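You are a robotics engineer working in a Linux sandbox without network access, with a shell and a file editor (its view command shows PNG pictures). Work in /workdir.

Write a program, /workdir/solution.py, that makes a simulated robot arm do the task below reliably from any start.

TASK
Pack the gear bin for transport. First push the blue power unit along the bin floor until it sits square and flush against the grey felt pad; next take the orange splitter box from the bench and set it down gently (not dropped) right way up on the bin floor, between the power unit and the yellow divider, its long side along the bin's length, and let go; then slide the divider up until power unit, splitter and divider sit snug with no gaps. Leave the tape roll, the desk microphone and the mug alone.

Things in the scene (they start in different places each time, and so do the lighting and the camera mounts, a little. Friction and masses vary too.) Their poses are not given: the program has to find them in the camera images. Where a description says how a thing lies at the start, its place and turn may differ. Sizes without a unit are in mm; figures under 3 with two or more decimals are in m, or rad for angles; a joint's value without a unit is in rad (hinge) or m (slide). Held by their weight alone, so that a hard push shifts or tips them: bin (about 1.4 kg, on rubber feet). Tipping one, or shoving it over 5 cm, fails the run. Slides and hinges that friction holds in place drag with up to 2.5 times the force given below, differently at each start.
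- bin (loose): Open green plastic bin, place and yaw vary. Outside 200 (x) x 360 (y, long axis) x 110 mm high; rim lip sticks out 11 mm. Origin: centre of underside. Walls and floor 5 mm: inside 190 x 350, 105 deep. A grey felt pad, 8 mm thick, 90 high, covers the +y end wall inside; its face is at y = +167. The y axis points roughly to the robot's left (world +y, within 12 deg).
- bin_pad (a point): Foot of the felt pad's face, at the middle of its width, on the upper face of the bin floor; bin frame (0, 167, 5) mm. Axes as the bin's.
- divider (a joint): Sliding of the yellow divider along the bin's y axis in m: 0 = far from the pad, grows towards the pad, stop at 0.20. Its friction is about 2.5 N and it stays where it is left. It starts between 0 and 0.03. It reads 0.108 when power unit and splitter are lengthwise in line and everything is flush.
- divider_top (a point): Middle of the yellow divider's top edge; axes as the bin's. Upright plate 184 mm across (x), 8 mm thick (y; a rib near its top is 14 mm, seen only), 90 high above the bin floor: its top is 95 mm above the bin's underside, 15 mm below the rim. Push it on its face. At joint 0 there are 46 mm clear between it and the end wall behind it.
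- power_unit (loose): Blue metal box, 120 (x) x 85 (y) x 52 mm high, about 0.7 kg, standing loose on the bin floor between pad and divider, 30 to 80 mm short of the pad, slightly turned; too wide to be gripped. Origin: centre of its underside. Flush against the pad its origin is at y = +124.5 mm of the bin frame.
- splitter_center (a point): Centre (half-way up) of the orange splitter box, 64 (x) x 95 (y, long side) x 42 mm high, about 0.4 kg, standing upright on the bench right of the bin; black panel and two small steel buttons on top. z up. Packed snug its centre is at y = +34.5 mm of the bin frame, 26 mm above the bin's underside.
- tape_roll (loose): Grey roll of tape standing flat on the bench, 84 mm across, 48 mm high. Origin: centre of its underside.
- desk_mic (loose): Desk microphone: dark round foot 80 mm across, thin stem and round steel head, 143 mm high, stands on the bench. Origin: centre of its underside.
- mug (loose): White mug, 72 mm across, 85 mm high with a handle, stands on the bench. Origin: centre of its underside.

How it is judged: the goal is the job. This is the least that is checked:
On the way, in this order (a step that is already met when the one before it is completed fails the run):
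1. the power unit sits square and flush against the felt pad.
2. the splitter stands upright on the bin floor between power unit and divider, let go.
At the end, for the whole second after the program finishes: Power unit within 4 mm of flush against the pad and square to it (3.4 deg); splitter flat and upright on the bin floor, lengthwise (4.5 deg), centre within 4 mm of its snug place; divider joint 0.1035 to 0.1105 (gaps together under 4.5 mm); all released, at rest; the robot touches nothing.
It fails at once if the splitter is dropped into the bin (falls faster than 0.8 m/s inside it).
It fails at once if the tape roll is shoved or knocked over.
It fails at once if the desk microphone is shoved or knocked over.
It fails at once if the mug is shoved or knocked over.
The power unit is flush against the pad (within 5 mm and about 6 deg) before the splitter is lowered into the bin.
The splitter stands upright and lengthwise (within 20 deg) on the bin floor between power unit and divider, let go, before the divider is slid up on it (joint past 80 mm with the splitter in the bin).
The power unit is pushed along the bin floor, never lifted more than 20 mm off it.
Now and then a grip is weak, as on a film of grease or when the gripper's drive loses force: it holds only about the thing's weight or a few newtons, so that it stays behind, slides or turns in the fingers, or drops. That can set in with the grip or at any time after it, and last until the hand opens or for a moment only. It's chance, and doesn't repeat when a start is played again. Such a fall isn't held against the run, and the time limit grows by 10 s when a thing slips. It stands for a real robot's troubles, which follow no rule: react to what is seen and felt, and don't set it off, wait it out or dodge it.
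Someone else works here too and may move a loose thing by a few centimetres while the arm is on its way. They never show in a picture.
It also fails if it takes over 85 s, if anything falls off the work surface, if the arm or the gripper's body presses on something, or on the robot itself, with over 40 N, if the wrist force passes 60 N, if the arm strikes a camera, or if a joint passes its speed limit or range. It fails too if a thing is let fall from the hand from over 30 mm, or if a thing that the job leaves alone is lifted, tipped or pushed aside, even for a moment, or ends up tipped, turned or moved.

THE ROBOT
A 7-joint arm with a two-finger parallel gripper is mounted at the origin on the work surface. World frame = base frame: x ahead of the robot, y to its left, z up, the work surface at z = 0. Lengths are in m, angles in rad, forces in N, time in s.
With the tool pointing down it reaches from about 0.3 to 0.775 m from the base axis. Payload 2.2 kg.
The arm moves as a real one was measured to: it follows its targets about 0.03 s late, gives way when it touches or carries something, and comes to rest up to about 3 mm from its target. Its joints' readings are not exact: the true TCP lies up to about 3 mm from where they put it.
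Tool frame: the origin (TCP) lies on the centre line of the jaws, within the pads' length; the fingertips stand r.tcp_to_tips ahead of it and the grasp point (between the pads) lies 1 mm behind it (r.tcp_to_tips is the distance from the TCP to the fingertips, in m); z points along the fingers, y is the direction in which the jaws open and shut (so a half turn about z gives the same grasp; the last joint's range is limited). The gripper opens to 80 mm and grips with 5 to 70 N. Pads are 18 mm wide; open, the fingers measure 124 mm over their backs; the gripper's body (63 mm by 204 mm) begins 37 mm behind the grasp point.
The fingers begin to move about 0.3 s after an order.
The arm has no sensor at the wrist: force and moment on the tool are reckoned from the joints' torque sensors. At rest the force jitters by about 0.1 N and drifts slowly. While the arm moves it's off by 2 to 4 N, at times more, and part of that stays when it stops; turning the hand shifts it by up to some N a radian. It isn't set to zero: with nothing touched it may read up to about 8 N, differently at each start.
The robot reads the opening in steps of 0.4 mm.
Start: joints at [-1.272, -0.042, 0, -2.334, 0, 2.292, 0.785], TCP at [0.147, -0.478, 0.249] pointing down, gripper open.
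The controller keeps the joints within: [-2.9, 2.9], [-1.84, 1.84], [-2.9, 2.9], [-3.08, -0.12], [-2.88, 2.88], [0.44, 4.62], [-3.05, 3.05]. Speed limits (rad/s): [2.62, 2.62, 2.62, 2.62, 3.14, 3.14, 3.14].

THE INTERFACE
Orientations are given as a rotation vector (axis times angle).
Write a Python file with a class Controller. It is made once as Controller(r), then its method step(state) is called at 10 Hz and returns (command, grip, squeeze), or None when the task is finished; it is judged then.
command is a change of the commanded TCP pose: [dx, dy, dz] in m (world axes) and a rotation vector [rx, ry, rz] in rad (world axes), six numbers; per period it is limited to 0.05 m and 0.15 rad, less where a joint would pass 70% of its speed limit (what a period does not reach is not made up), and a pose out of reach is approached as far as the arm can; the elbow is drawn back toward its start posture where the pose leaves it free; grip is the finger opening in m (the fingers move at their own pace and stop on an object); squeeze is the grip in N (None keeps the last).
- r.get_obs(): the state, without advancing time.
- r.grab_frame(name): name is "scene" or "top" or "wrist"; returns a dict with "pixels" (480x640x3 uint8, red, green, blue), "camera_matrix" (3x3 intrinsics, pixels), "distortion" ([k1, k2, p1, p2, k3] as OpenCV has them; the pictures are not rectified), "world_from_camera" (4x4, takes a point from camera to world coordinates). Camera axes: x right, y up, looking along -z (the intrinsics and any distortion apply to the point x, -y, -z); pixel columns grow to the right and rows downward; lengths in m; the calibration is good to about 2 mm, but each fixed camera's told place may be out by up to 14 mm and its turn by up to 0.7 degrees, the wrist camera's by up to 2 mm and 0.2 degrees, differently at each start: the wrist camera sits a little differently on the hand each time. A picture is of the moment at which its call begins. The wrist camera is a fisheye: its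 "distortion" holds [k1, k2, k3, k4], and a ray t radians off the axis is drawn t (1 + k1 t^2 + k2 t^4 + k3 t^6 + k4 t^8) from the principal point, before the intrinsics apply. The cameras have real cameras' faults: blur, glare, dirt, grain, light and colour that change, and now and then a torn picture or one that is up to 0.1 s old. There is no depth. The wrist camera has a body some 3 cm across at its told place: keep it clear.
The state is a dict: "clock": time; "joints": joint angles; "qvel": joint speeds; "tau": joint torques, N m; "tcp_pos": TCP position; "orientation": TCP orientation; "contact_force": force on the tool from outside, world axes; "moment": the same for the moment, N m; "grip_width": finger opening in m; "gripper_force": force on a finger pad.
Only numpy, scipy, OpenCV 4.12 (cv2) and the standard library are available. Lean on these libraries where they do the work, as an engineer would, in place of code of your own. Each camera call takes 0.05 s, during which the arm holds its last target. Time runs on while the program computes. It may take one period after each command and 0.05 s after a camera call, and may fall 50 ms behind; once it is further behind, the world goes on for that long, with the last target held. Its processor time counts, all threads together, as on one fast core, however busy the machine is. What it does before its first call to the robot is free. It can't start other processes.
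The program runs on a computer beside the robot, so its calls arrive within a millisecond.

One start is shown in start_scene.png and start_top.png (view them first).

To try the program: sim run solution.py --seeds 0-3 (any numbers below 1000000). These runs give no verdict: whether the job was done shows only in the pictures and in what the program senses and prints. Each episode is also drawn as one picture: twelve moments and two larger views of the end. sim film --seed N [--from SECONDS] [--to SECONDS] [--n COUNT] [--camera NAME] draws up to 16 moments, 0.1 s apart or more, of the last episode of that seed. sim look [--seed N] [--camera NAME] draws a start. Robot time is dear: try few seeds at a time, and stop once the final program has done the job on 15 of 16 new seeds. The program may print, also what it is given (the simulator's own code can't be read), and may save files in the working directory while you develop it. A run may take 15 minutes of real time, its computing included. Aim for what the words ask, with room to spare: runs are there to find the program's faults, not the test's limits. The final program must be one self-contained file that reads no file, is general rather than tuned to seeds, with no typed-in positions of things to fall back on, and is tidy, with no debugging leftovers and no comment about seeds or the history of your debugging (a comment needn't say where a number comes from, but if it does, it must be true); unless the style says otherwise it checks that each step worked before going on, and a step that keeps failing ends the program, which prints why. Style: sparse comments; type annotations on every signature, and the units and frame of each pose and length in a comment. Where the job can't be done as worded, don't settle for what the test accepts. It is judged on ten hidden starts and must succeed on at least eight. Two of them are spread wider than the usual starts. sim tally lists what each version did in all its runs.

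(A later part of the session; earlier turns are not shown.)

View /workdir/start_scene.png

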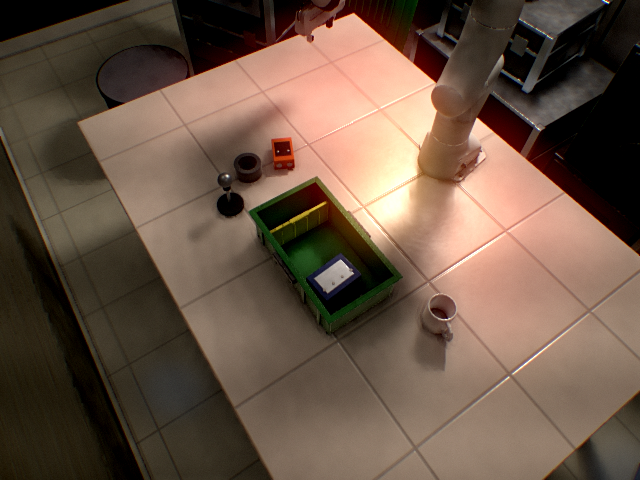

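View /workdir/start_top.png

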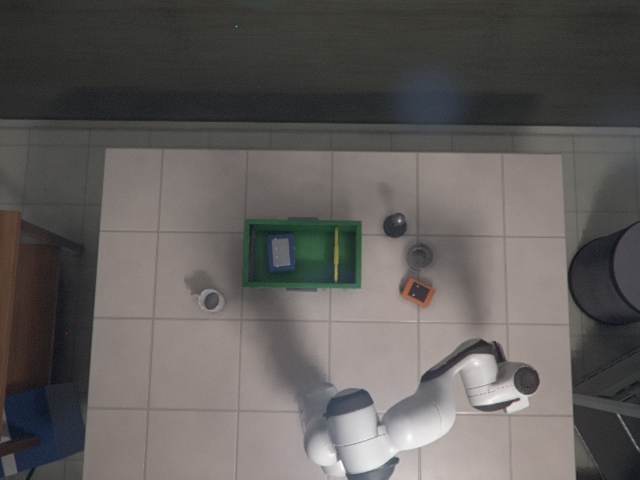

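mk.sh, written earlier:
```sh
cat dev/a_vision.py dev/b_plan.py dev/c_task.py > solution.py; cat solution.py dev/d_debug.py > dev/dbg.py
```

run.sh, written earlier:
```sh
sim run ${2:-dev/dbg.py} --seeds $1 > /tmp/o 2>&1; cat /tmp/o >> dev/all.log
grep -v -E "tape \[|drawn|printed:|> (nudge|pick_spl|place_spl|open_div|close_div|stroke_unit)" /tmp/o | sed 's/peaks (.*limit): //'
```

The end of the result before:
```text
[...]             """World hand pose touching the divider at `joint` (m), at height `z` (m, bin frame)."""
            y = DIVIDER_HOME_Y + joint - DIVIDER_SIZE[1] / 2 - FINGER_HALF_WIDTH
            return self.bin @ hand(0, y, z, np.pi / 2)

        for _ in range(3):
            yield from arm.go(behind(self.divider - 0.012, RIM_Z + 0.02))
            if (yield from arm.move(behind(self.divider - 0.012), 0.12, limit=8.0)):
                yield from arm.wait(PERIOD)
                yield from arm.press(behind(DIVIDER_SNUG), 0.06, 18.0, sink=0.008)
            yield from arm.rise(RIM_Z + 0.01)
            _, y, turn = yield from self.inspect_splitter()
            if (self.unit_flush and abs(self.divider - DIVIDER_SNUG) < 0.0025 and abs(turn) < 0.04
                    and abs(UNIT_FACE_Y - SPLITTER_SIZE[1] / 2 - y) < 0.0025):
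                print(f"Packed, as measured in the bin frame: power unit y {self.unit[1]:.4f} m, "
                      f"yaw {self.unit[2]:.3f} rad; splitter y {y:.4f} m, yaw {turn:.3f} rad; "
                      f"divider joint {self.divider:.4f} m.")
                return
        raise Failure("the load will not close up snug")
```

```bash
cd /workdir; sed -n 1,110p dev/a_vision.py; cat dev/d_debug.py dev/run.sh
```

```text
"""Pack the gear bin: power unit to the pad, splitter in, divider up.

The hand is longer than the bin is wide, so it cannot take the splitter down to the floor
lengthwise. It sets it down diagonally and then turns it on the floor with the fingertips.

Lengths are in m, angles in rad, forces in N. A pose is a 4x4 matrix. The hand frame has the
tool's axes and its origin between the fingertips. The bin frame is that of the task.
"""
from __future__ import annotations

from dataclasses import dataclass
from itertools import product
from typing import Any, Callable, Generator, Sequence

import cv2
import numpy as np
from scipy.optimize import least_squares
from scipy.spatial.transform import Rotation

cv2.setNumThreads(1)

Array = np.ndarray
Steps = Generator[Array, None, Any]

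PERIOD = 0.1  # s

# Bin frame, m.
FLOOR_Z = 0.005
RIM_Z = 0.110
WALL_X = 0.095
PAD_Y = 0.167
DIVIDER_HOME_Y = -0.125  # mid-plane at joint 0
DIVIDER_SNUG = 0.108  # joint value

# Sizes along each thing's own x, y, z, m.
UNIT_SIZE = np.array([0.120, 0.085, 0.052])
SPLITTER_SIZE = np.array([0.064, 0.095, 0.042])
PANEL_SIZE = np.array([0.050, 0.060, 0.042])  # the splitter's black panel and its height
BEVEL = 0.001  # rounded edges make the two boxes look this much smaller
DIVIDER_SIZE = np.array([0.184, 0.008, 0.090])
TAPE_RADIUS, TAPE_BORE_RADIUS, TAPE_HEIGHT = 0.042, 0.0285, 0.048
MIC_FOOT_RADIUS, MIC_FOOT_HEIGHT = 0.040, 0.010
MIC_HEAD_RADIUS, MIC_HEAD_Z = 0.021, 0.122

# Hand frame, m.
BODY_HALF_LENGTH = 0.104
FINGER_HALF_WIDTH = 0.010
PAD_BEHIND_TIPS = 0.009
MAX_OPENING = 0.080


class Failure(Exception):
    """A step that cannot be completed."""


def pose(x: float = 0.0, y: float = 0.0, z: float = 0.0, yaw: float = 0.0, pitch: float = 0.0,
         roll: float = 0.0) -> Array:
    """Pose from a place (m) and intrinsic z-y-x angles (rad), in the caller's frame."""
    out = np.eye(4)
    out[:3, :3] = Rotation.from_euler("ZYX", [yaw, pitch, roll]).as_matrix()
    out[:3, 3] = x, y, z
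    return out


DOWN = pose(roll=np.pi)


def hand(x: float, y: float, z: float, yaw: float = 0.0, pitch: float = 0.0,
         roll: float = 0.0) -> Array:
    """Hand pose (m, rad, caller's frame), pointing down with the camera towards `yaw`.

    Pitch raises the camera; roll raises the end of the body that is at -y when yaw is 0.
    """
    return pose(x, y, z, yaw, -pitch, -roll) @ DOWN


def hand_coordinates(at: Array) -> Array:
    """The six arguments of `hand` (m, rad) for the hand pose `at`, in the same frame."""
    angles = Rotation.from_matrix((at @ DOWN)[:3, :3]).as_euler("ZYX")
    return np.r_[at[:3, 3], angles * [1, -1, -1]]


def apply(frame: Array, points: Array) -> Array:
    """Points (m) given in `frame`, in the frame's parent."""
    return points @ frame[:3, :3].T + frame[:3, 3]


def fold(angle: float) -> float:
    """A box's yaw (rad) brought within a quarter turn of zero."""
    return (angle + np.pi / 2) % np.pi - np.pi / 2


def planar(at: Array) -> Array:
    """x, y (m) and folded yaw (rad) of the pose `at`, in the same frame."""
    return np.array([at[0, 3], at[1, 3], fold(np.arctan2(at[1, 0], at[0, 0]))])


def corners(low: Sequence[float], high: Sequence[float]) -> Array:
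    """Corners of the box between two points (m, caller's frame)."""
    return np.array(list(product(*zip(low, high))))


def block(size: Array) -> Array:
    """Corners (m) of a box of `size` (m) about the centre of its underside."""
    return corners(size * [-0.5, -0.5, 0], size * [0.5, 0.5, 1])


def circle(radius: float, count: int) -> Array:
    """Points (m) round the origin of a plane."""
    angle = np.linspace(0, 2 * np.pi, count, endpoint=False)


import pickle, os, sys, time
np.set_printoptions(precision=1, suppress=True, linewidth=170)
_LOG = {'frames': [], 'states': []}
_C = [None]
def _t(): return '%5.1f' % _C[0].arm.state['clock']
def _wrap(cls, name, after=None):
    f = getattr(cls, name)
    def g(self, *a, **k):
        if after is None: print(_t(), '>', name)
        r = yield from f(self, *a, **k)
        if after: after(self, r, a)
        return r
    setattr(cls, name, g)
for _n in [n for n in ('stroke_unit','open_divider','pick_splitter','shift_splitter','place_splitter','nudge','close_divider','drag_clear','find_fallen','right_splitter') if hasattr(Controller,n)]: _wrap(Controller, _n)
_U = [1e3, 1e3, 57.3]
_wrap(Controller, 'inspect_bin', lambda s, r, a: print(_t(), 'bin', planar(s.bin) * _U, 'z %.1f' % (s.bin[2,3]*1e3), 'unit', s.unit * _U, 'div %.1f' % (s.divider * 1e3)))
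_wrap(Controller, 'inspect_splitter', lambda s, r, a: print(_t(), '   splitter', r * _U))
_wrap(Controller, 'close_on_splitter', lambda s, r, a: print(_t(), 'closed', r, planar(s.splitter) * _U, 'w %.1f' % (s.arm.state['grip_width']*1e3)))
_wrap(Arm, 'move', lambda s, r, a: r or print(_t(), 'MOVE STOPPED', s.force, s.state['grip_width']))
_bg = best_grasp
def best_grasp(at, table, things):
    r = _bg(at, table, things); print(_t(), 'grasp', hand_coordinates(r[0])[1:5] * [1e3,1e3,57.3,57.3], 'room %.1f' % (r[1] * 1e3)); return r
_mh = Controller.check_grip
def _mh2(s, v, h):
    r = _mh(s, v, h); print(_t(), 'held', hand_coordinates(r) * [1e3,1e3,1e3,57.3,57.3,57.3], 'NOFIT' if r is h else ''); return r
Controller.check_grip = _mh2
_ob = obstacles
def obstacles(b, tape, mic, near):
    print(_t(), '   tape', tape * 1e3, 'mic', mic * 1e3, 'splitter', near[:2] * 1e3); return _ob(b, tape, mic, near)
_see = Controller.see
def _see2(s, name, measure, camera='wrist'):
    def m(v):
        f = measure(v)
        if f.support < .65: print(_t(), 'weak fit', name, '%.2f' % f.support, 'frame', len(_LOG['frames'])-1)
        return f
    return (yield from _see(s, name, m, camera))
Controller.see = _see2
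_view = Arm.view
def _view2(s, camera='wrist'):
    v = _view(s, camera); _LOG['frames'].append((s.state['clock'], camera, v.frame, v.blinds, _C[0].bin.copy(), _C[0].splitter.copy(), s.at)); return v
Arm.view = _view2
_step = Controller.step
def _step2(s, st):
    _C[0] = s
    _LOG['states'].append((st, s.arm.target, s.bin))
    r = None
    try:
        r = _step(s, st)
    finally:
        if r is None:
            n = 'data/r_%d.pkl' % len(os.listdir('data')); print(_t(), 'log', n)
            pickle.dump(_LOG, open(n, 'wb'))
    return r
Controller.step = _step2
sim run ${2:-dev/dbg.py} --seeds $1 > /tmp/o 2>&1; cat /tmp/o >> dev/all.log
grep -v -E "tape \[|drawn|printed:|> (nudge|pick_spl|place_spl|open_div|close_div|stroke_unit)" /tmp/o | sed 's/peaks (.*limit): //'
```

```bash
cd /workdir; cat > /tmp/e.py <<'E'
from sub import *
b='dev/b_plan.py'
between(b,'def hand_room(','def grasp(','''def stretch(poses: Array) -> Array:
    """Shoulder-to-wrist distance (m) that many world hand poses and the approach to them need."""
    tips, axis = poses[:, :3, 3] - SHOULDER, poses[:, :3, 2]
    along = (tips * axis).sum(axis=1) - WRIST_BEHIND
    across = np.linalg.norm(np.cross(tips, axis), axis=1) - WRIST_ASIDE
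    return np.hypot(np.maximum(np.abs(along), np.abs(along - 0.16)), across)


def hand_room(poses: Array, things: Array) -> Array:
    """Clearance (m) of the hand at many world poses; negative where the arm cannot hold one."""
    x, y = poses[:, 0, 3], poses[:, 1, 3]
    last_joint = np.pi / 4 + np.arctan2(y, x) - np.arctan2(poses[:, 1, 0], poses[:, 0, 0])
    reachable = (np.abs(last_joint) + np.abs(poses[:, 2, 0]) < 2.8) & (poses[:, 0, 0] > -0.85)
    reachable &= (np.hypot(x, y) > 0.3) & (stretch(poses) < MAX_STRETCH)
    return np.where(reachable, clearance(poses, HAND_BOXES, things), -1.0)


''')
sub(b,('''
# Rows of (half-size x''','''
SHOULDER = np.array([0.0, 0.0, 0.333])  # m, world frame
WRIST_BEHIND, WRIST_ASIDE = 0.219, 0.088  # m from the fingertips, along and across the fingers
MAX_STRETCH = 0.703  # m from shoulder to wrist

# Rows of (half-size x'''))
E
PYTHONPATH=dev python3 /tmp/e.py; sh dev/mk.sh; grep -n -A12 "def between" dev/sub.py; sed -n '/^def stretch/,/^def grasp(/p' solution.py
cat > /tmp/t.py <<'E'
import sys,pickle;sys.path.insert(0,'.')
from solution import *
np.set_printoptions(precision=3,suppress=True,linewidth=170)
L=pickle.load(open('data/r_40.pkl','rb'))
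for st,t,b in L['states'][::5]:
    at=pose(*st['tcp_pos']);at[:3,:3]=Rotation.from_rotvec(st['orientation']).as_matrix();at=at@pose(z=.009)
    q=st['joints'];tips,ax=at[:3,3]-SHOULDER,at[:3,2]
    d=np.hypot(tips@ax-WRIST_BEHIND,np.linalg.norm(np.cross(tips,ax))-WRIST_ASIDE)
    a,c=np.hypot(.316,.0825),np.hypot(.384,.0825)
    true=np.sqrt(a*a+c*c+2*a*c*np.cos(q[3]+.467))
    if st['clock']>12: print('%.1f est %.3f true %.3f'%(st['clock'],d,true),np.array(q),hand_coordinates(at),np.linalg.norm(at[:3,3]-t[:3,3]).round(3))
for r in (.7,.74,.775):
  for a in (-.2,-.55,-.9):
    at=pose(r*np.cos(a),r*np.sin(a));v=Controller.view_of(at);tips,ax=v[:3,3]-SHOULDER,v[:3,2]
    print(r,a,np.hypot(tips@ax-WRIST_BEHIND,np.linalg.norm(np.cross(tips,ax))-WRIST_ASIDE),stretch((at@hand(0,0,.02))[None]))
E
python3 /tmp/t.py; python3 dev/mc.py
```

```text
6:def between(fn,a,b,new):
7-    s=open(fn).read();i=s.index(a);j=s.index(b,i);open(fn,'w').write(s[:i]+new+s[j:])
def stretch(poses: Array) -> Array:
    """Shoulder-to-wrist distance (m) that many world hand poses and the approach to them need."""
    tips, axis = poses[:, :3, 3] - SHOULDER, poses[:, :3, 2]
    along = (tips * axis).sum(axis=1) - WRIST_BEHIND
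    across = np.linalg.norm(np.cross(tips, axis), axis=1) - WRIST_ASIDE
    return np.hypot(np.maximum(np.abs(along), np.abs(along - 0.16)), across)


def hand_room(poses: Array, things: Array) -> Array:
    """Clearance (m) of the hand at many world poses; negative where the arm cannot hold one."""
    x, y = poses[:, 0, 3], poses[:, 1, 3]
    last_joint = np.pi / 4 + np.arctan2(y, x) - np.arctan2(poses[:, 1, 0], poses[:, 0, 0])
    reachable = (np.abs(last_joint) + np.abs(poses[:, 2, 0]) < 2.8) & (poses[:, 0, 0] > -0.85)
    reachable &= (np.hypot(x, y) > 0.3) & (stretch(poses) < MAX_STRETCH)
    return np.where(reachable, clearance(poses, HAND_BOXES, things), -1.0)


def grasp(side: int, along: float, depth: float, pitch: float = 0.0) -> Array:
12.0 est 0.552 true 0.552 [-0.084  0.606  0.002 -1.867 -0.002  2.476  0.558] [ 0.637 -0.052  0.076  0.146  0.003  0.   ] 0.005
12.5 est 0.552 true 0.552 [-0.083  0.603  0.003 -1.866  0.     2.473  0.556] [ 0.637 -0.051  0.077  0.148  0.004 -0.001] 0.003
13.0 est 0.542 true 0.542 [-0.054  0.542  0.006 -1.908  0.     2.452  0.589] [ 0.63  -0.03   0.098  0.147  0.003 -0.003] 0.012
13.5 est 0.494 true 0.494 [ 0.049  0.26   0.034 -2.103 -0.008  2.366  0.725] [ 0.576  0.048  0.182  0.148  0.004 -0.003] 0.004
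14.1 est 0.490 true 0.490 [ 0.058  0.238  0.031 -2.118 -0.009  2.356  0.739] [ 0.57   0.051  0.187  0.141  0.001 -0.001] 0.003
14.6 est 0.487 true 0.488 [-0.065  0.215 -0.07  -2.129  0.021  2.384  0.712] [ 0.572 -0.077  0.199 -0.075  0.04   0.003] 0.008
15.1 est 0.530 true 0.530 [-0.263  0.312 -0.18  -1.959  0.082  2.368  0.68 ] [ 0.574 -0.265  0.216 -0.382  0.103  0.003] 0.006
15.6 est 0.564 true 0.565 [-0.365  0.403 -0.187 -1.81   0.106  2.327  0.684] [ 0.577 -0.341  0.223 -0.5    0.123 -0.   ] 0.002
16.1 est 0.564 true 0.565 [-0.395  0.402 -0.152 -1.81   0.089  2.327  0.697] [ 0.577 -0.34   0.222 -0.5    0.121 -0.001] 0.002
16.7 est 0.620 true 0.620 [-0.445  0.577 -0.157 -1.533  0.106  2.058  0.935] [ 0.582 -0.373  0.206 -0.781 -0.044  0.001] 0.006
17.2 est 0.714 true 0.715 [-0.621  1.078 -0.118 -0.7    0.259  1.499  1.275] [ 0.6   -0.429  0.18  -1.198 -0.314 -0.004] 0.016
17.7 est 0.719 true 0.719 [-0.768  1.236  0.129 -0.466  0.182  1.377  1.495] [ 0.589 -0.438  0.166 -1.403 -0.44  -0.028] 0.037
18.2 est 0.719 true 0.719 [-0.784  1.229  0.187 -0.481  0.127  1.385  1.506] [ 0.589 -0.438  0.167 -1.403 -0.438 -0.027] 0.037
18.7 est 0.719 true 0.719 [-0.855  1.261  0.32  -0.468  0.067  1.36   1.613] [ 0.576 -0.444  0.159 -1.523 -0.509 -0.006] 0.041
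19.2 est 0.719 true 0.719 [-0.857  1.258  0.337 -0.475  0.046  1.363  1.62 ] [ 0.577 -0.443  0.16  -1.524 -0.504 -0.   ] 0.041
19.7 est 0.719 true 0.719 [-0.867  1.265  0.378 -0.468  0.015  1.362  1.626] [ 0.578 -0.442  0.16  -1.521 -0.508 -0.007] 0.041
20.2 est 0.719 true 0.719 [-0.876  1.24   0.382 -0.523  0.01   1.391  1.628] [ 0.579 -0.442  0.158 -1.523 -0.503 -0.004] 0.021
20.8 est 0.719 true 0.719 [-0.883  1.269  0.388 -0.464 -0.002  1.361  1.62 ] [ 0.571 -0.452  0.159 -1.528 -0.502 -0.006] 0.052
21.3 est 0.692 true 0.692 [-0.937  1.074  0.365 -1.019  0.046  1.708  1.599] [ 0.57  -0.413  0.09  -1.527 -0.506 -0.   ] 0.05
21.8 est 0.677 true 0.678 [-0.911  1.047  0.322 -1.155  0.091  1.832  1.578] [ 0.568 -0.393  0.055 -1.527 -0.5   -0.005] 0.052
22.3 est 0.679 true 0.679 [-0.888  1.047  0.287 -1.141  0.121  1.823  1.565] [ 0.569 -0.393  0.055 -1.527 -0.5   -0.004] 0.004
22.8 est 0.719 true 0.719 [-0.796  1.405  0.286 -0.455  0.091  1.494  1.596] [ 0.598 -0.417  0.059 -1.514 -0.515 -0.006] 0.013
23.3 est 0.719 true 0.719 [-0.81   1.395  0.324 -0.473  0.054  1.498  1.604] [ 0.598 -0.418  0.062 -1.516 -0.515 -0.003] 0.009
23.9 est 0.719 true 0.719 [-0.822  1.388  0.352 -0.495  0.028  1.514  1.609] [ 0.598 -0.419  0.06  -1.518 -0.513 -0.007] 0.011
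24.4 est 0.709 true 0.709 [-0.848  1.268  0.327 -0.81   0.066  1.707  1.598] [ 0.597 -0.4    0.028 -1.523 -0.514 -0.006] 0.01
24.9 est 0.706 true 0.706 [-0.836  1.252  0.293 -0.855  0.101  1.741  1.584] [ 0.595 -0.396  0.02  -1.523 -0.513 -0.007] 0.011
25.4 est 0.705 true 0.706 [-0.824  1.244  0.266 -0.86   0.125  1.74   1.576] [ 0.595 -0.396  0.021 -1.524 -0.512 -0.005] 0.012
25.9 est 0.718 true 0.718 [-0.73   1.369  0.261 -0.59  -0.007  1.515  1.306] [ 0.595 -0.377  0.025 -1.136 -0.498 -0.013] 0.043
26.4 est 0.719 true 0.719 [-0.64   1.419  0.192 -0.469 -0.063  1.413  1.052] [ 0.594 -0.362  0.027 -0.824 -0.485 -0.008] 0.068
26.9 est 0.719 true 0.719 [-0.634  1.418  0.16  -0.475 -0.033  1.416  1.043] [ 0.592 -0.363  0.024 -0.824 -0.489 -0.008] 0.069
27.4 est 0.719 true 0.719 [-0.626  1.422  0.13  -0.474 -0.005  1.421  1.037] [ 0.592 -0.363  0.021 -0.824 -0.489 -0.008] 0.069
27.9 est 0.719 true 0.719 [-0.631  1.347  0.122 -0.507  0.002  1.395  1.035] [ 0.595 -0.37   0.062 -0.823 -0.471 -0.01 ] 0.088
28.4 est 0.719 true 0.719 [-0.653  1.19   0.126 -0.515  0.002  1.258  1.035] [ 0.587 -0.383  0.171 -0.827 -0.458 -0.011] 0.143
28.9 est 0.719 true 0.719 [-0.649  1.219  0.125 -0.47   0.002  1.242  1.035] [ 0.588 -0.382  0.168 -0.826 -0.459 -0.011] 0.009
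29.4 est 0.716 true 0.717 [-0.658  1.143  0.124 -0.641 -0.012  1.296  1.037] [ 0.577 -0.378  0.155 -0.835 -0.494  0.02 ] 0.147
29.9 est 0.719 true 0.719 [-0.643  1.238  0.117 -0.464 -0.012  1.215  1.037] [ 0.579 -0.38   0.156 -0.836 -0.493  0.023] 0.152
30.4 est 0.716 true 0.717 [-0.653  1.148  0.115 -0.633 -0.009  1.294  1.035] [ 0.577 -0.379  0.154 -0.836 -0.493  0.025] 0.106
30.9 est 0.719 true 0.719 [-0.642  1.248  0.108 -0.458 -0.005  1.219  1.032] [ 0.579 -0.381  0.151 -0.835 -0.495  0.022] 0.152
31.4 est 0.716 true 0.717 [-0.648  1.15   0.103 -0.633  0.001  1.3    1.031] [ 0.578 -0.379  0.153 -0.834 -0.489  0.022] 0.05
31.9 est 0.718 true 0.718 [-0.649  1.176  0.11  -0.583 -0.     1.272  1.031] [ 0.578 -0.379  0.154 -0.831 -0.495  0.017] 0.153
32.6 est 0.708 true 0.709 [-0.582  1.405  0.095 -0.12  -0.054  1.274  1.068] [ 0.622 -0.393  0.169 -0.851 -0.252  0.031] 0.01
33.1 est 0.708 true 0.709 [-0.556  1.406  0.091 -0.12  -0.098  1.404  1.104] [ 0.652 -0.402  0.174 -0.867 -0.112  0.046] 0.008
33.6 est 0.708 true 0.709 [-0.561  1.415  0.116 -0.12  -0.115  1.482  1.091] [ 0.665 -0.411  0.172 -0.854 -0.05   0.017] 0.083
34.1 est 0.708 true 0.709 [-0.562  1.416  0.142 -0.12  -0.141  1.482  1.091] [ 0.666 -0.41   0.172 -0.851 -0.05   0.017] 0.077
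34.6 est 0.708 true 0.709 [-0.563  1.416  0.161 -0.12  -0.16   1.483  1.091] [ 0.666 -0.41   0.172 -0.85  -0.05   0.016] 0.042
35.2 est 0.709 true 0.709 [-0.568  1.418  0.187 -0.125 -0.184  1.49   1.091] [ 0.666 -0.412  0.169 -0.851 -0.05   0.015] 0.084
35.7 est 0.709 true 0.709 [-0.568  1.548  0.188 -0.129 -0.188  1.621  1.091] [ 0.667 -0.413  0.075 -0.85  -0.052  0.015] 0.085
36.2 est 0.709 true 0.709 [-0.569  1.562  0.194 -0.127 -0.194  1.635  1.091] [ 0.667 -0.413  0.066 -0.851 -0.05   0.014] 0.021
36.7 est 0.709 true 0.709 [-0.571  1.58   0.235 -0.125 -0.237  1.647  1.093] [ 0.666 -0.412  0.055 -0.85  -0.051  0.016] 0.083
37.2 est 0.709 true 0.709 [-0.574  1.581  0.285 -0.124 -0.287  1.65   1.096] [ 0.667 -0.412  0.055 -0.851 -0.048  0.015] 0.078
37.7 est 0.709 true 0.709 [-0.577  1.582  0.322 -0.124 -0.324  1.651  1.098] [ 0.667 -0.412  0.055 -0.851 -0.047  0.015] 0.042
38.3 est 0.709 true 0.709 [-0.581  1.584  0.369 -0.124 -0.371  1.651  1.1  ] [ 0.667 -0.412  0.055 -0.851 -0.047  0.014] 0.084
0.7 -0.2 0.5493948415715819 [0.619]
0.7 -0.55 0.5457366052261778 [0.619]
0.7 -0.9 0.5522703376368281 [0.619]
0.74 -0.2 0.5887666191968993 [0.659]
0.74 -0.55 0.5851307675892718 [0.659]
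0.74 -0.9 0.5916254922483661 [0.659]
0.775 -0.2 0.6232823479982882 [0.693]
0.775 -0.55 0.6196643317258421 [0.693]
0.775 -0.9 0.6261279466490682 [0.693]
room -1000.0 False tape [-265.   80.] mic [-141.  -57.] bin 393 [ -0.  -0.  21. -90.  -0.   0.] [ 640. -470.  -42.]
room 11.3 True tape [-260.  -29.] mic [-115.   -6.] bin 327 [  0. -28.  22.  90.  30.   0.] [ 674. -372.  -39.]
room -1000.0 False tape [-119.  -35.] mic [-203.  162.] bin 382 [ -0.  -0.  21. -90.  -0.   0.] [ 662. -441.  -32.]
room -1000.0 False tape [-128.  139.] mic [-192. -103.] bin 188 [ -0.  -0.  21. -90.  -0.   0.] [ 668. -416.  -33.]
room 11.7 True tape [-175. -122.] mic [  16. -208.] bin 52 [  0. -28.  22.  90.  30.   0.] [ 654. -170.   -3.]
room -1.0 False tape [ 136. -154.] mic [105. -22.] bin 63 [ -0.  32.  21. -90.  -0.   0.] [ 538. -230.  -44.]
room -1000.0 False tape [-151.  -24.] mic [-143.   98.] bin 319 [ -0.  -0.  21. -90.  -0.   0.] [ 669. -447.  -40.]
room -1000.0 False tape [-156.  -58.] mic [-102.   81.] bin 222 [ -0.  -0.  21. -90.  -0.   0.] [ 659. -447.  -29.]
room -1.0 False tape [84.  5.] mic [-87. 114.] bin 236 [ -0.  -0.  21. -90.  -0.   0.] [ 575. -296.  -36.]
{'direct': 526, 'shift': 65, 'fail': 9} [ 13.  44. 407.] [-1000.    13.    14.]
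```

```bash
cd /workdir; cat > /tmp/e.py <<'E'
from sub import *
b='dev/b_plan.py'
sub(b,('MAX_STRETCH = 0.703','MAX_STRETCH = 0.712'),
('''    reachable &= (np.hypot(x, y) > 0.3) & (stretch(poses) < MAX_STRETCH)
    return np.where(reachable, clearance(poses, HAND_BOXES, things), -1.0)
''','''    room = np.minimum(clearance(poses, HAND_BOXES, things), 0.5 * (MAX_STRETCH - stretch(poses)))
    return np.where(reachable & (np.hypot(x, y) > 0.3), room, -1.0)
'''),
('''"""Clearance (m) of the hand at many world poses; negative where the arm cannot hold one."""''',
'''"""Clearance (m) of the hand at many world poses; it also dwindles at the end of the reach."""'''),
('''                return
            self.target = self.at
            yield from self.move(goal)
''','''                return
            self.target = self.at
            if attempt and np.linalg.norm(error[:3, 3]) > 0.02:
                raise Failure("the arm cannot reach where it has to go")
            yield from self.move(goal)
'''),
('''        goal = self.target
        for _ in range(3):''','''        goal = self.target
        for attempt in range(3):'''))
E
PYTHONPATH=dev python3 /tmp/e.py; sh dev/mk.sh; sed -i 's/^    N+=1;/    if np.hypot(*s)>.78: continue\n    N+=1;/; s/N<600/N<1500/' dev/mc.py; python3 dev/mc.py
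python3 - <<'E'
import pickle,glob,numpy as np,sys
sys.path.insert(0,'.')
from solution import *
for n in range(20,41):
    try:L=pickle.load(open('data/r_%d.pkl'%n,'rb'))
    except Exception as e: continue
    S=L['frames'][3][5];print(n,planar(S).round(3),np.hypot(*S[:2,3]).round(3),max(s[0]['joints'][3] for s in L['states']).round(2))
E
```

```text
room 11.3 True tape [-260.  -29.] mic [-115.   -6.] bin 327 [  0. -28.  22.  90.  30.   0.] [ 674. -372.  -39.]
room 11.7 True tape [-175. -122.] mic [  16. -208.] bin 52 [  0. -28.  22.  90.  30.   0.] [ 654. -170.   -3.]
room -1.0 False tape [ 136. -154.] mic [105. -22.] bin 63 [ -0.  32.  21. -90.  -0.   0.] [ 538. -230.  -44.]
room -1.0 False tape [84.  5.] mic [-87. 114.] bin 236 [ -0.  -0.  21. -90.  -0.   0.] [ 575. -296.  -36.]
room 2.5 False tape [128. 130.] mic [99. 11.] bin 313 [ -0. -31.  21. -90.  -7.   0.] [ 594. -335.   46.]
room 12.7 True tape [-118.  189.] mic [-108.   -1.] bin 329 [ -0.  28.  22. -90.  30.   0.] [ 655. -409.  -24.]
room -1.0 False tape [-91.  -6.] mic [79. 84.] bin 348 [ -0.  -0.  21. -90.  -0.   0.] [ 521. -371.   25.]
{'direct': 1344, 'shift': 149, 'fail': 7} [ 12.  29. 372.] [ 7. 13. 15.]
20 [ 0.56  -0.287  0.232] 0.629 -1.85
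21 [ 0.539 -0.314 -0.264] 0.624 -1.71
22 [ 0.613 -0.306 -0.486] 0.685 -1.64
23 [ 0.558 -0.41   0.342] 0.692 -1.61
24 [ 0.46  -0.397 -0.055] 0.608 -2.05
25 [ 0.56  -0.287  0.232] 0.629 -1.85
26 [ 0.466 -0.264 -0.408] 0.535 -2.26
27 [ 0.613 -0.306 -0.491] 0.685 -1.64
28 [ 0.539 -0.314 -0.264] 0.624 -1.74
29 [ 0.523 -0.271 -0.019] 0.589 -1.95
30 [ 0.46  -0.397 -0.054] 0.608 -2.0
31 [ 0.591 -0.318 -0.298] 0.671 -1.88
32 [ 0.613 -0.306 -0.488] 0.685 -1.64
33 [ 0.637 -0.339  0.381] 0.722 -1.57
34 [ 0.527 -0.261 -0.032] 0.589 -1.52
35 [ 0.637 -0.339  0.381] 0.722 -1.41
36 [ 0.527 -0.261 -0.035] 0.589 -1.51
37 [ 0.423 -0.322  0.085] 0.531 -2.25
38 [ 0.423 -0.322  0.086] 0.531 -2.15
39 [ 0.588 -0.287  0.73 ] 0.654 -1.74
40 [ 0.621 -0.363  0.066] 0.719 -0.12
```

```bash
cd /workdir; sh dev/run.sh 7007; tail -5 /tmp/o
```

```text
seed 7007: ran (58.34 s, 1.19 s of it while the program computed)
  {'wrist_N': 9.42, 'joint_speed': 0.47}; upsets: ['splitter was moved 20 mm at 16.6 s']
      4.7 bin [622.9  41.6   8.5] z -1.4 unit [-6.2 80.1 -1.7] div 23.6
     13.7 bin [622.9  41.3   8.4] z -1.4 unit [ -6.9 124.3   0. ] div -0.8
     15.9 grasp [ 10.  18. -90.  -0.] room -1.0
     15.9 grasp [-29.7  21.3 -90.  -14.9] room 7.9
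     17.9 grasp [ 10.  18. -90.  -0.] room -1.0
     17.9 grasp [-32.  21. -90.  -0.] room 15.6
     22.1 closed True [ 601.5 -378.1    3.1] w 63.6
     22.1 > shift_splitter
     25.5 grasp [ 10.  18. -90.  -0.] room 20.0
     29.1 closed True [ 626.  -377.1   42.8] w 63.6
     30.2 held [  0.9   9.9  17.1 -90.   -0.1   0. ] 
     33.2 held [  0.9  10.1  17.  -90.   -0.2   0. ] 
     38.2 bin [622.9  41.5   8.4] z -1.4 unit [ -7.  124.3   0. ] div -1.0
     38.2    splitter [ 7.8 15.3 52.5]
     43.6 bin [622.9  41.4   8.4] z -1.4 unit [ -6.9 124.3   0. ] div -0.9
     43.6    splitter [-13.3   0.1   7.5]
     47.7 bin [622.9  41.4   8.4] z -1.4 unit [ -6.9 124.3   0. ] div -0.9
     47.7    splitter [-0.1 -3.8  0.2]
     56.9 bin [622.9  41.2   8.4] z -1.4 unit [ -6.9 124.2  -0. ] div 107.5
     56.9    splitter [ 0.1 34.4  0.1]
    Packed, as measured in the bin frame: power unit y 0.1242 m, yaw -0.000 rad; splitter y 0.0344 m, yaw 0.002 rad; divider joint 0.1075 m.
     56.9 log data/r_41.pkl
1 run
     56.9    splitter [ 0.1 34.4  0.1]
    Packed, as measured in the bin frame: power unit y 0.1242 m, yaw -0.000 rad; splitter y 0.0344 m, yaw 0.002 rad; divider joint 0.1075 m.
     56.9 log data/r_41.pkl
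seed 7007 drawn, picture: /workdir/pics/film_72_7007.png
1 run
```

```bash
cd /workdir; md5sum solution.py; sh dev/run.sh 8000-8007 solution.py; grep drawn /tmp/o
```

```text
033b81eb67961016de7dfb892245244e  solution.py
seed 8000: ran (51.44 s, 0.89 s of it while the program computed)
  {'wrist_N': 8.13, 'joint_speed': 0.48}
    Packed, as measured in the bin frame: power unit y 0.1245 m, yaw -0.000 rad; splitter y 0.0344 m, yaw 0.001 rad; divider joint 0.1077 m.
seed 8001: ran (51.65 s, 0.8 s of it while the program computed)
  {'wrist_N': 11.47, 'joint_speed': 0.57}
    Packed, as measured in the bin frame: power unit y 0.1246 m, yaw -0.002 rad; splitter y 0.0345 m, yaw -0.000 rad; divider joint 0.1075 m.
seed 8002: ran (49.33 s, 0.78 s of it while the program computed)
  {'wrist_N': 11.94, 'joint_speed': 0.59}; upsets: ['splitter was moved 22 mm at 12.1 s']
    Packed, as measured in the bin frame: power unit y 0.1247 m, yaw -0.002 rad; splitter y 0.0346 m, yaw 0.002 rad; divider joint 0.1076 m.
seed 8003: ran (50.98 s, 0.73 s of it while the program computed)
  {'wrist_N': 9.83, 'joint_speed': 0.51}; upsets: ['splitter was moved 32 mm at 15.0 s']
    Packed, as measured in the bin frame: power unit y 0.1247 m, yaw -0.001 rad; splitter y 0.0345 m, yaw 0.000 rad; divider joint 0.1077 m.
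seed 8004: ran (52.22 s, 0.87 s of it while the program computed)
  {'wrist_N': 12.71, 'joint_speed': 0.47}
    Packed, as measured in the bin frame: power unit y 0.1242 m, yaw 0.001 rad; splitter y 0.0337 m, yaw 0.001 rad; divider joint 0.1067 m.
seed 8005: ran (51.32 s, 0.77 s of it while the program computed)
  {'wrist_N': 11.55, 'joint_speed': 0.51}
    Packed, as measured in the bin frame: power unit y 0.1245 m, yaw 0.000 rad; splitter y 0.0346 m, yaw 0.001 rad; divider joint 0.1078 m.
seed 8006: ran (51.66 s, 0.81 s of it while the program computed)
  {'wrist_N': 10.52, 'joint_speed': 0.59}
    Packed, as measured in the bin frame: power unit y 0.1248 m, yaw 0.001 rad; splitter y 0.0346 m, yaw 0.001 rad; divider joint 0.1077 m.
seed 8007: ran (50.45 s, 1.0 s of it while the program computed)
  {'wrist_N': 11.44, 'joint_speed': 0.56}
    Packed, as measured in the bin frame: power unit y 0.1243 m, yaw -0.003 rad; splitter y 0.0344 m, yaw 0.000 rad; divider joint 0.1074 m.
8 run
seed 8000 drawn, picture: /workdir/pics/film_80_8000.png
seed 8001 drawn, picture: /workdir/pics/film_80_8001.png
seed 8002 drawn, picture: /workdir/pics/film_80_8002.png
seed 8003 drawn, picture: /workdir/pics/film_80_8003.png
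seed 8004 drawn, picture: /workdir/pics/film_80_8004.png
seed 8005 drawn, picture: /workdir/pics/film_80_8005.png
seed 8006 drawn, picture: /workdir/pics/film_80_8006.png
seed 8007 drawn, picture: /workdir/pics/film_80_8007.png
```

```bash
cd /workdir; sh dev/run.sh 8008-8015 solution.py; grep drawn /tmp/o
```

View /workdir/pics/film_80_8004.png

```text
seed 8008: ran (52.2 s, 1.0 s of it while the program computed)
  {'wrist_N': 12.64, 'joint_speed': 0.51}
    Packed, as measured in the bin frame: power unit y 0.1244 m, yaw -0.001 rad; splitter y 0.0344 m, yaw 0.001 rad; divider joint 0.1073 m.
seed 8009: ran (60.54 s, 0.89 s of it while the program computed)
  {'wrist_N': 14.17, 'joint_speed': 0.51}
    Packed, as measured in the bin frame: power unit y 0.1244 m, yaw -0.001 rad; splitter y 0.0344 m, yaw -0.000 rad; divider joint 0.1073 m.
seed 8010: ran (50.33 s, 0.78 s of it while the program computed)
  {'wrist_N': 10.94, 'joint_speed': 0.61}
    Packed, as measured in the bin frame: power unit y 0.1249 m, yaw 0.004 rad; splitter y 0.0346 m, yaw 0.002 rad; divider joint 0.1076 m.
seed 8011: ran (50.64 s, 0.89 s of it while the program computed)
  {'wrist_N': 13.6, 'joint_speed': 0.5}
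    Packed, as measured in the bin frame: power unit y 0.1243 m, yaw -0.001 rad; splitter y 0.0343 m, yaw 0.000 rad; divider joint 0.1073 m.
seed 8012: ran (50.73 s, 0.93 s of it while the program computed)
  {'wrist_N': 9.04, 'joint_speed': 0.51}; upsets: ['splitter was moved 20 mm at 11.8 s']
    Packed, as measured in the bin frame: power unit y 0.1245 m, yaw 0.001 rad; splitter y 0.0345 m, yaw 0.001 rad; divider joint 0.1076 m.
seed 8013: ran (52.59 s, 0.99 s of it while the program computed)
  {'wrist_N': 9.42, 'joint_speed': 0.52}
    Packed, as measured in the bin frame: power unit y 0.1246 m, yaw 0.002 rad; splitter y 0.0346 m, yaw 0.000 rad; divider joint 0.1077 m.
seed 8014: ran (51.68 s, 0.83 s of it while the program computed)
  {'wrist_N': 14.82, 'joint_speed': 0.67}; upsets: ['splitter was moved 24 mm at 15.2 s']
    Packed, as measured in the bin frame: power unit y 0.1247 m, yaw -0.009 rad; splitter y 0.0347 m, yaw -0.004 rad; divider joint 0.1076 m.
seed 8015: ran (47.53 s, 0.78 s of it while the program computed)
  {'wrist_N': 12.23, 'joint_speed': 0.49}
    Packed, as measured in the bin frame: power unit y 0.1240 m, yaw -0.002 rad; splitter y 0.0343 m, yaw 0.003 rad; divider joint 0.1073 m.
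8 run
seed 8008 drawn, picture: /workdir/pics/film_88_8008.png
seed 8009 drawn, picture: /workdir/pics/film_88_8009.png
seed 8010 drawn, picture: /workdir/pics/film_88_8010.png
seed 8011 drawn, picture: /workdir/pics/film_88_8011.png
seed 8012 drawn, picture: /workdir/pics/film_88_8012.png
seed 8013 drawn, picture: /workdir/pics/film_88_8013.png
seed 8014 drawn, picture: /workdir/pics/film_88_8014.png
seed 8015 drawn, picture: /workdir/pics/film_88_8015.png
```

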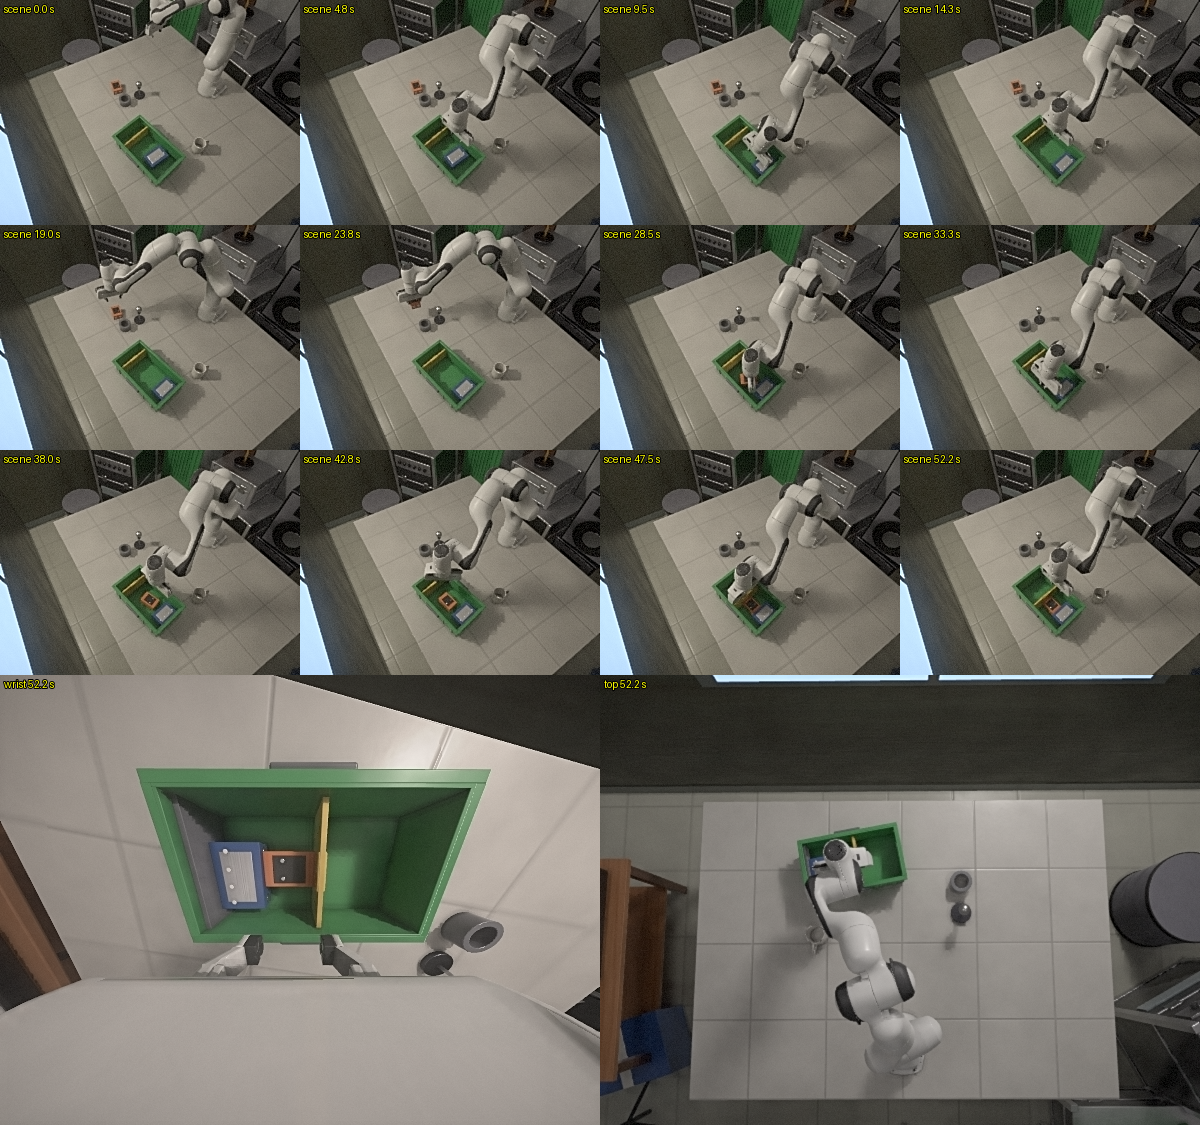

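View /workdir/pics/film_88_8009.png

```bash
cd /workdir; sim tally | tail -40; md5sum solution.py; wc -l solution.py; awk 'length>105' solution.py; grep -n -i -E "seed|debug|pickle|open\(|print\(" solution.py; python3 - <<'E'
import ast
t=ast.parse(open('solution.py').read())
names={n.id for n in ast.walk(t) if isinstance(n,ast.Name) and isinstance(n.ctx,ast.Load)}|{n.attr for n in ast.walk(t) if isinstance(n,ast.Attribute)}
for n in ast.walk(t):
    if isinstance(n,ast.FunctionDef):
        if n.returns is None or any(a.annotation is None and a.arg!='self' for a in n.args.args): print('unannotated',n.name)
        if n.name not in names: print('unused',n.name)
for n in t.body:
    if isinstance(n,ast.Assign):
        for x in ast.walk(n.targets[0]):
            if isinstance(x,ast.Name) and x.id not in names: print('unused',x.id)
E
```

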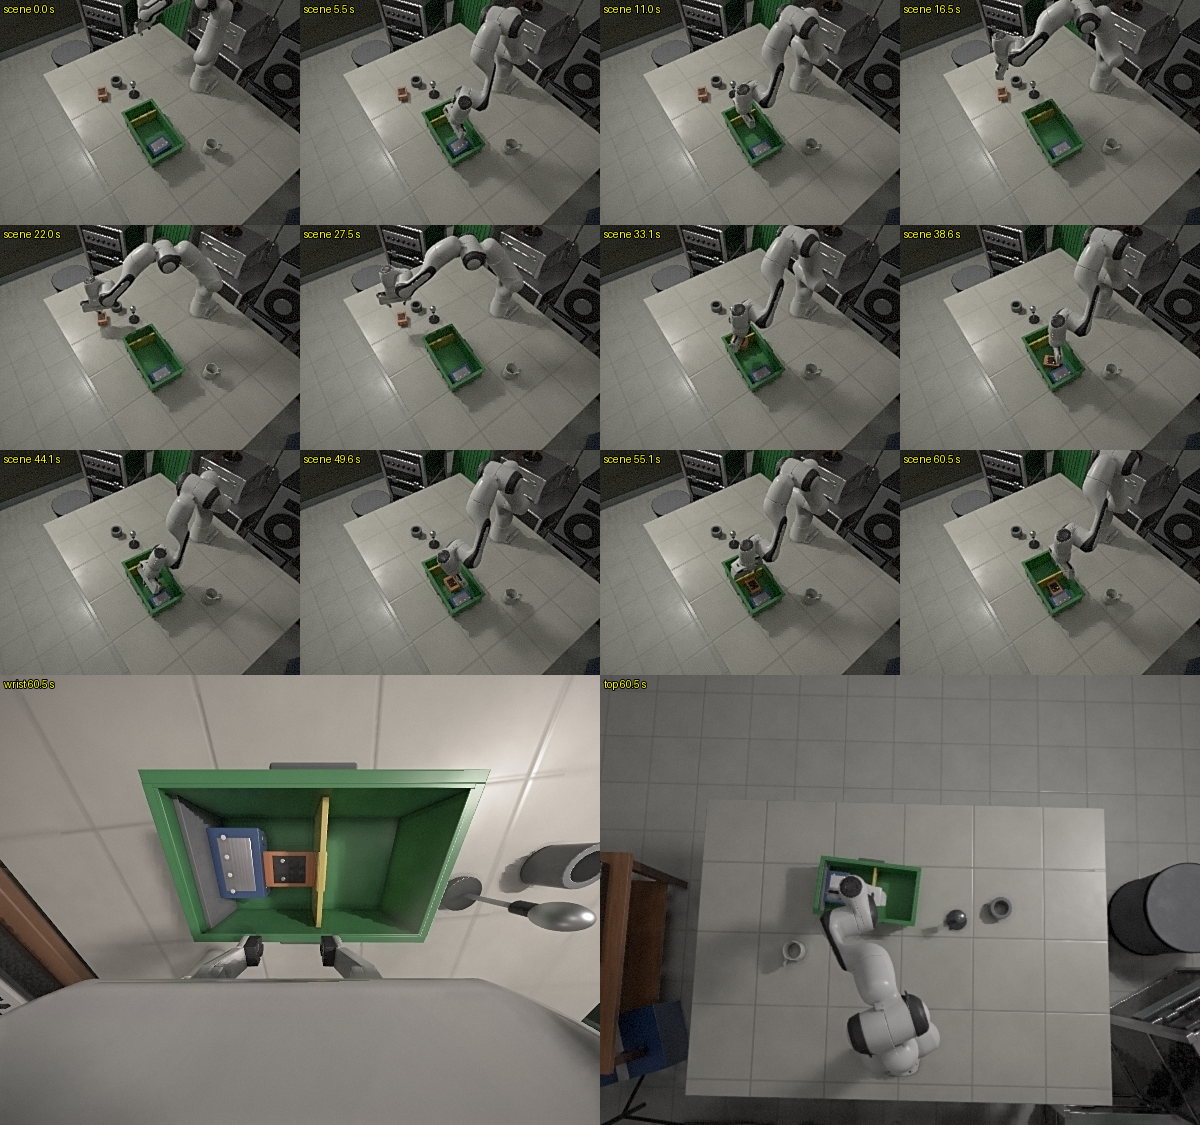

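```text
versions 1-10: 36 runs
version 11, dev/flip.py: 2 runs, on seeds 13,23; peak wrist force 14 N, highest fall 0 mm, largest shift of a thing to be left alone 0 mm
version 12, dev/flip.py: 1 runs, on seeds 13; peak wrist force 11 N, highest fall 0 mm, largest shift of a thing to be left alone 0 mm
version 13, dev/dbg.py: 1 runs, on seeds 23; peak wrist force 14 N, highest fall 0 mm, largest shift of a thing to be left alone 0 mm
version 14, solution.py: 8 runs, on seeds 5000-5007; peak wrist force 13 N, highest fall 0 mm, largest shift of a thing to be left alone 0 mm
version 15, dev/dbg.py: 1 runs, on seeds 5007; peak wrist force 8 N, highest fall 0 mm, largest shift of a thing to be left alone 0 mm
version 16, solution.py: 9 runs, on seeds 5007,6000-6007; peak wrist force 15 N, highest fall 1 mm, largest shift of a thing to be left alone 0 mm
version 17, dev/dbg.py: 2 runs, on seeds 5007,6005; peak wrist force 12 N, highest fall 0 mm, largest shift of a thing to be left alone 0 mm
version 18, solution.py: 2 runs, on seeds 5007,6005; peak wrist force 12 N, highest fall 0 mm, largest shift of a thing to be left alone 0 mm
version 19, solution.py: 8 runs, on seeds 7000-7007; peak wrist force 14 N, highest fall 0 mm, largest shift of a thing to be left alone 8 mm
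version 20, dev/dbg.py: 1 runs, on seeds 7007; peak wrist force 11 N, highest fall 0 mm, largest shift of a thing to be left alone 8 mm
version 21, dev/dbg.py: 1 runs, on seeds 7007; peak wrist force 9 N, highest fall 0 mm, largest shift of a thing to be left alone 0 mm
version 22, solution.py as it stands: 16 runs, on seeds 8000-8015; peak wrist force 15 N, highest fall 0 mm, largest shift of a thing to be left alone 0 mm
033b81eb67961016de7dfb892245244e  solution.py
1158 solution.py
713:            print(f"Stopped: {failure}.")
1154:                print(f"Packed, as measured in the bin frame: power unit y {self.unit[1]:.4f} m, "
unused __init__
unused __init__
unused __init__
unused __init__
unused __init__
```

```bash
cd /workdir; sim film --seed 8009 --from 19 --to 31 --n 16 --camera scene; sim tally | head -5; grep -A3 "seed 8009: ran" dev/all.log
```

```text
picture: /workdir/pics/part_2_8009.png
versions 1-10: 36 runs
version 11, dev/flip.py: 2 runs, on seeds 13,23; peak wrist force 14 N, highest fall 0 mm, largest shift of a thing to be left alone 0 mm
version 12, dev/flip.py: 1 runs, on seeds 13; peak wrist force 11 N, highest fall 0 mm, largest shift of a thing to be left alone 0 mm
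version 13, dev/dbg.py: 1 runs, on seeds 23; peak wrist force 14 N, highest fall 0 mm, largest shift of a thing to be left alone 0 mm
version 14, solution.py: 8 runs, on seeds 5000-5007; peak wrist force 13 N, highest fall 0 mm, largest shift of a thing to be left alone 0 mm
seed 8009: ran (60.54 s, 0.89 s of it while the program computed)
  peaks (forces smoothed over 0.04 s; joint_speed as a share of its limit): {'wrist_N': 14.17, 'joint_speed': 0.51}
  printed:
    Packed, as measured in the bin frame: power unit y 0.1244 m, yaw -0.001 rad; splitter y 0.0344 m, yaw -0.000 rad; divider joint 0.1073 m.
```

View /workdir/pics/part_2_8009.png

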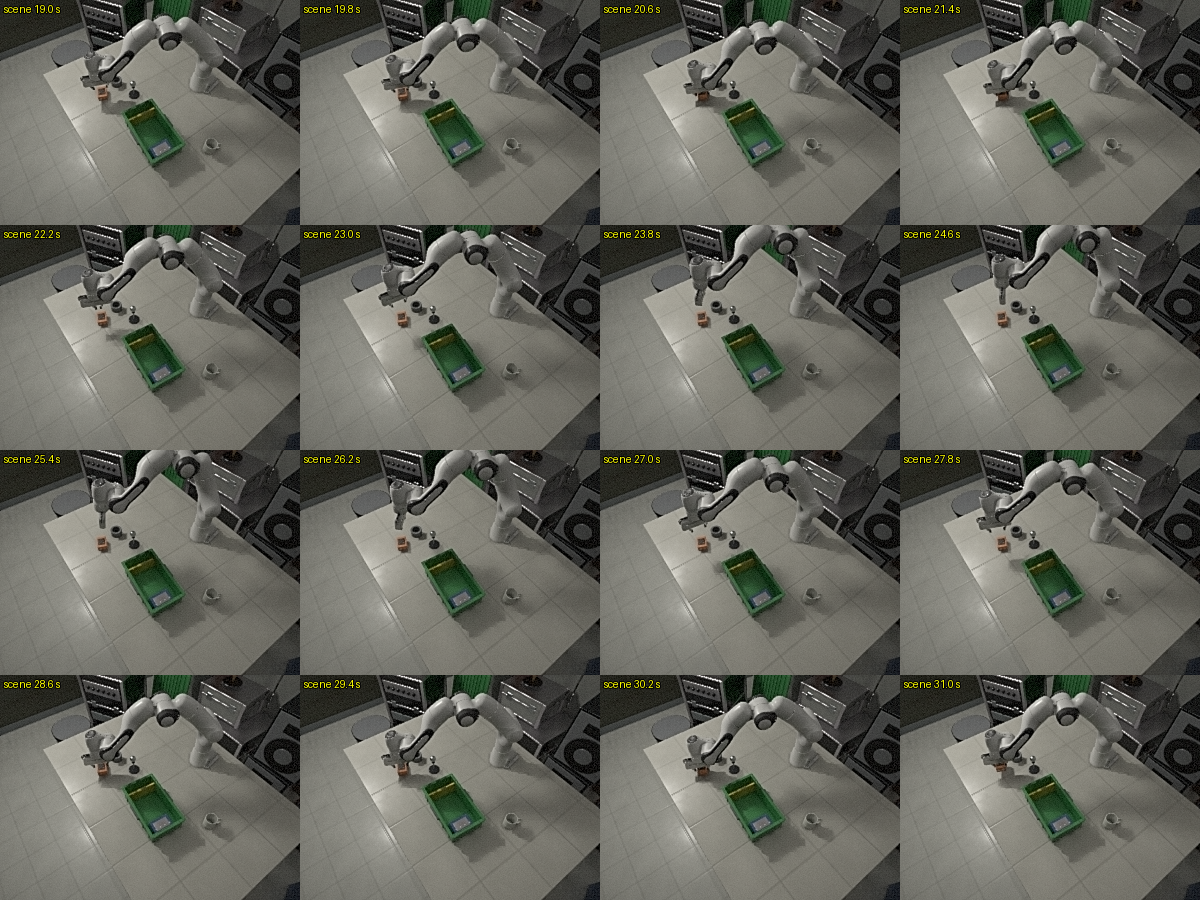

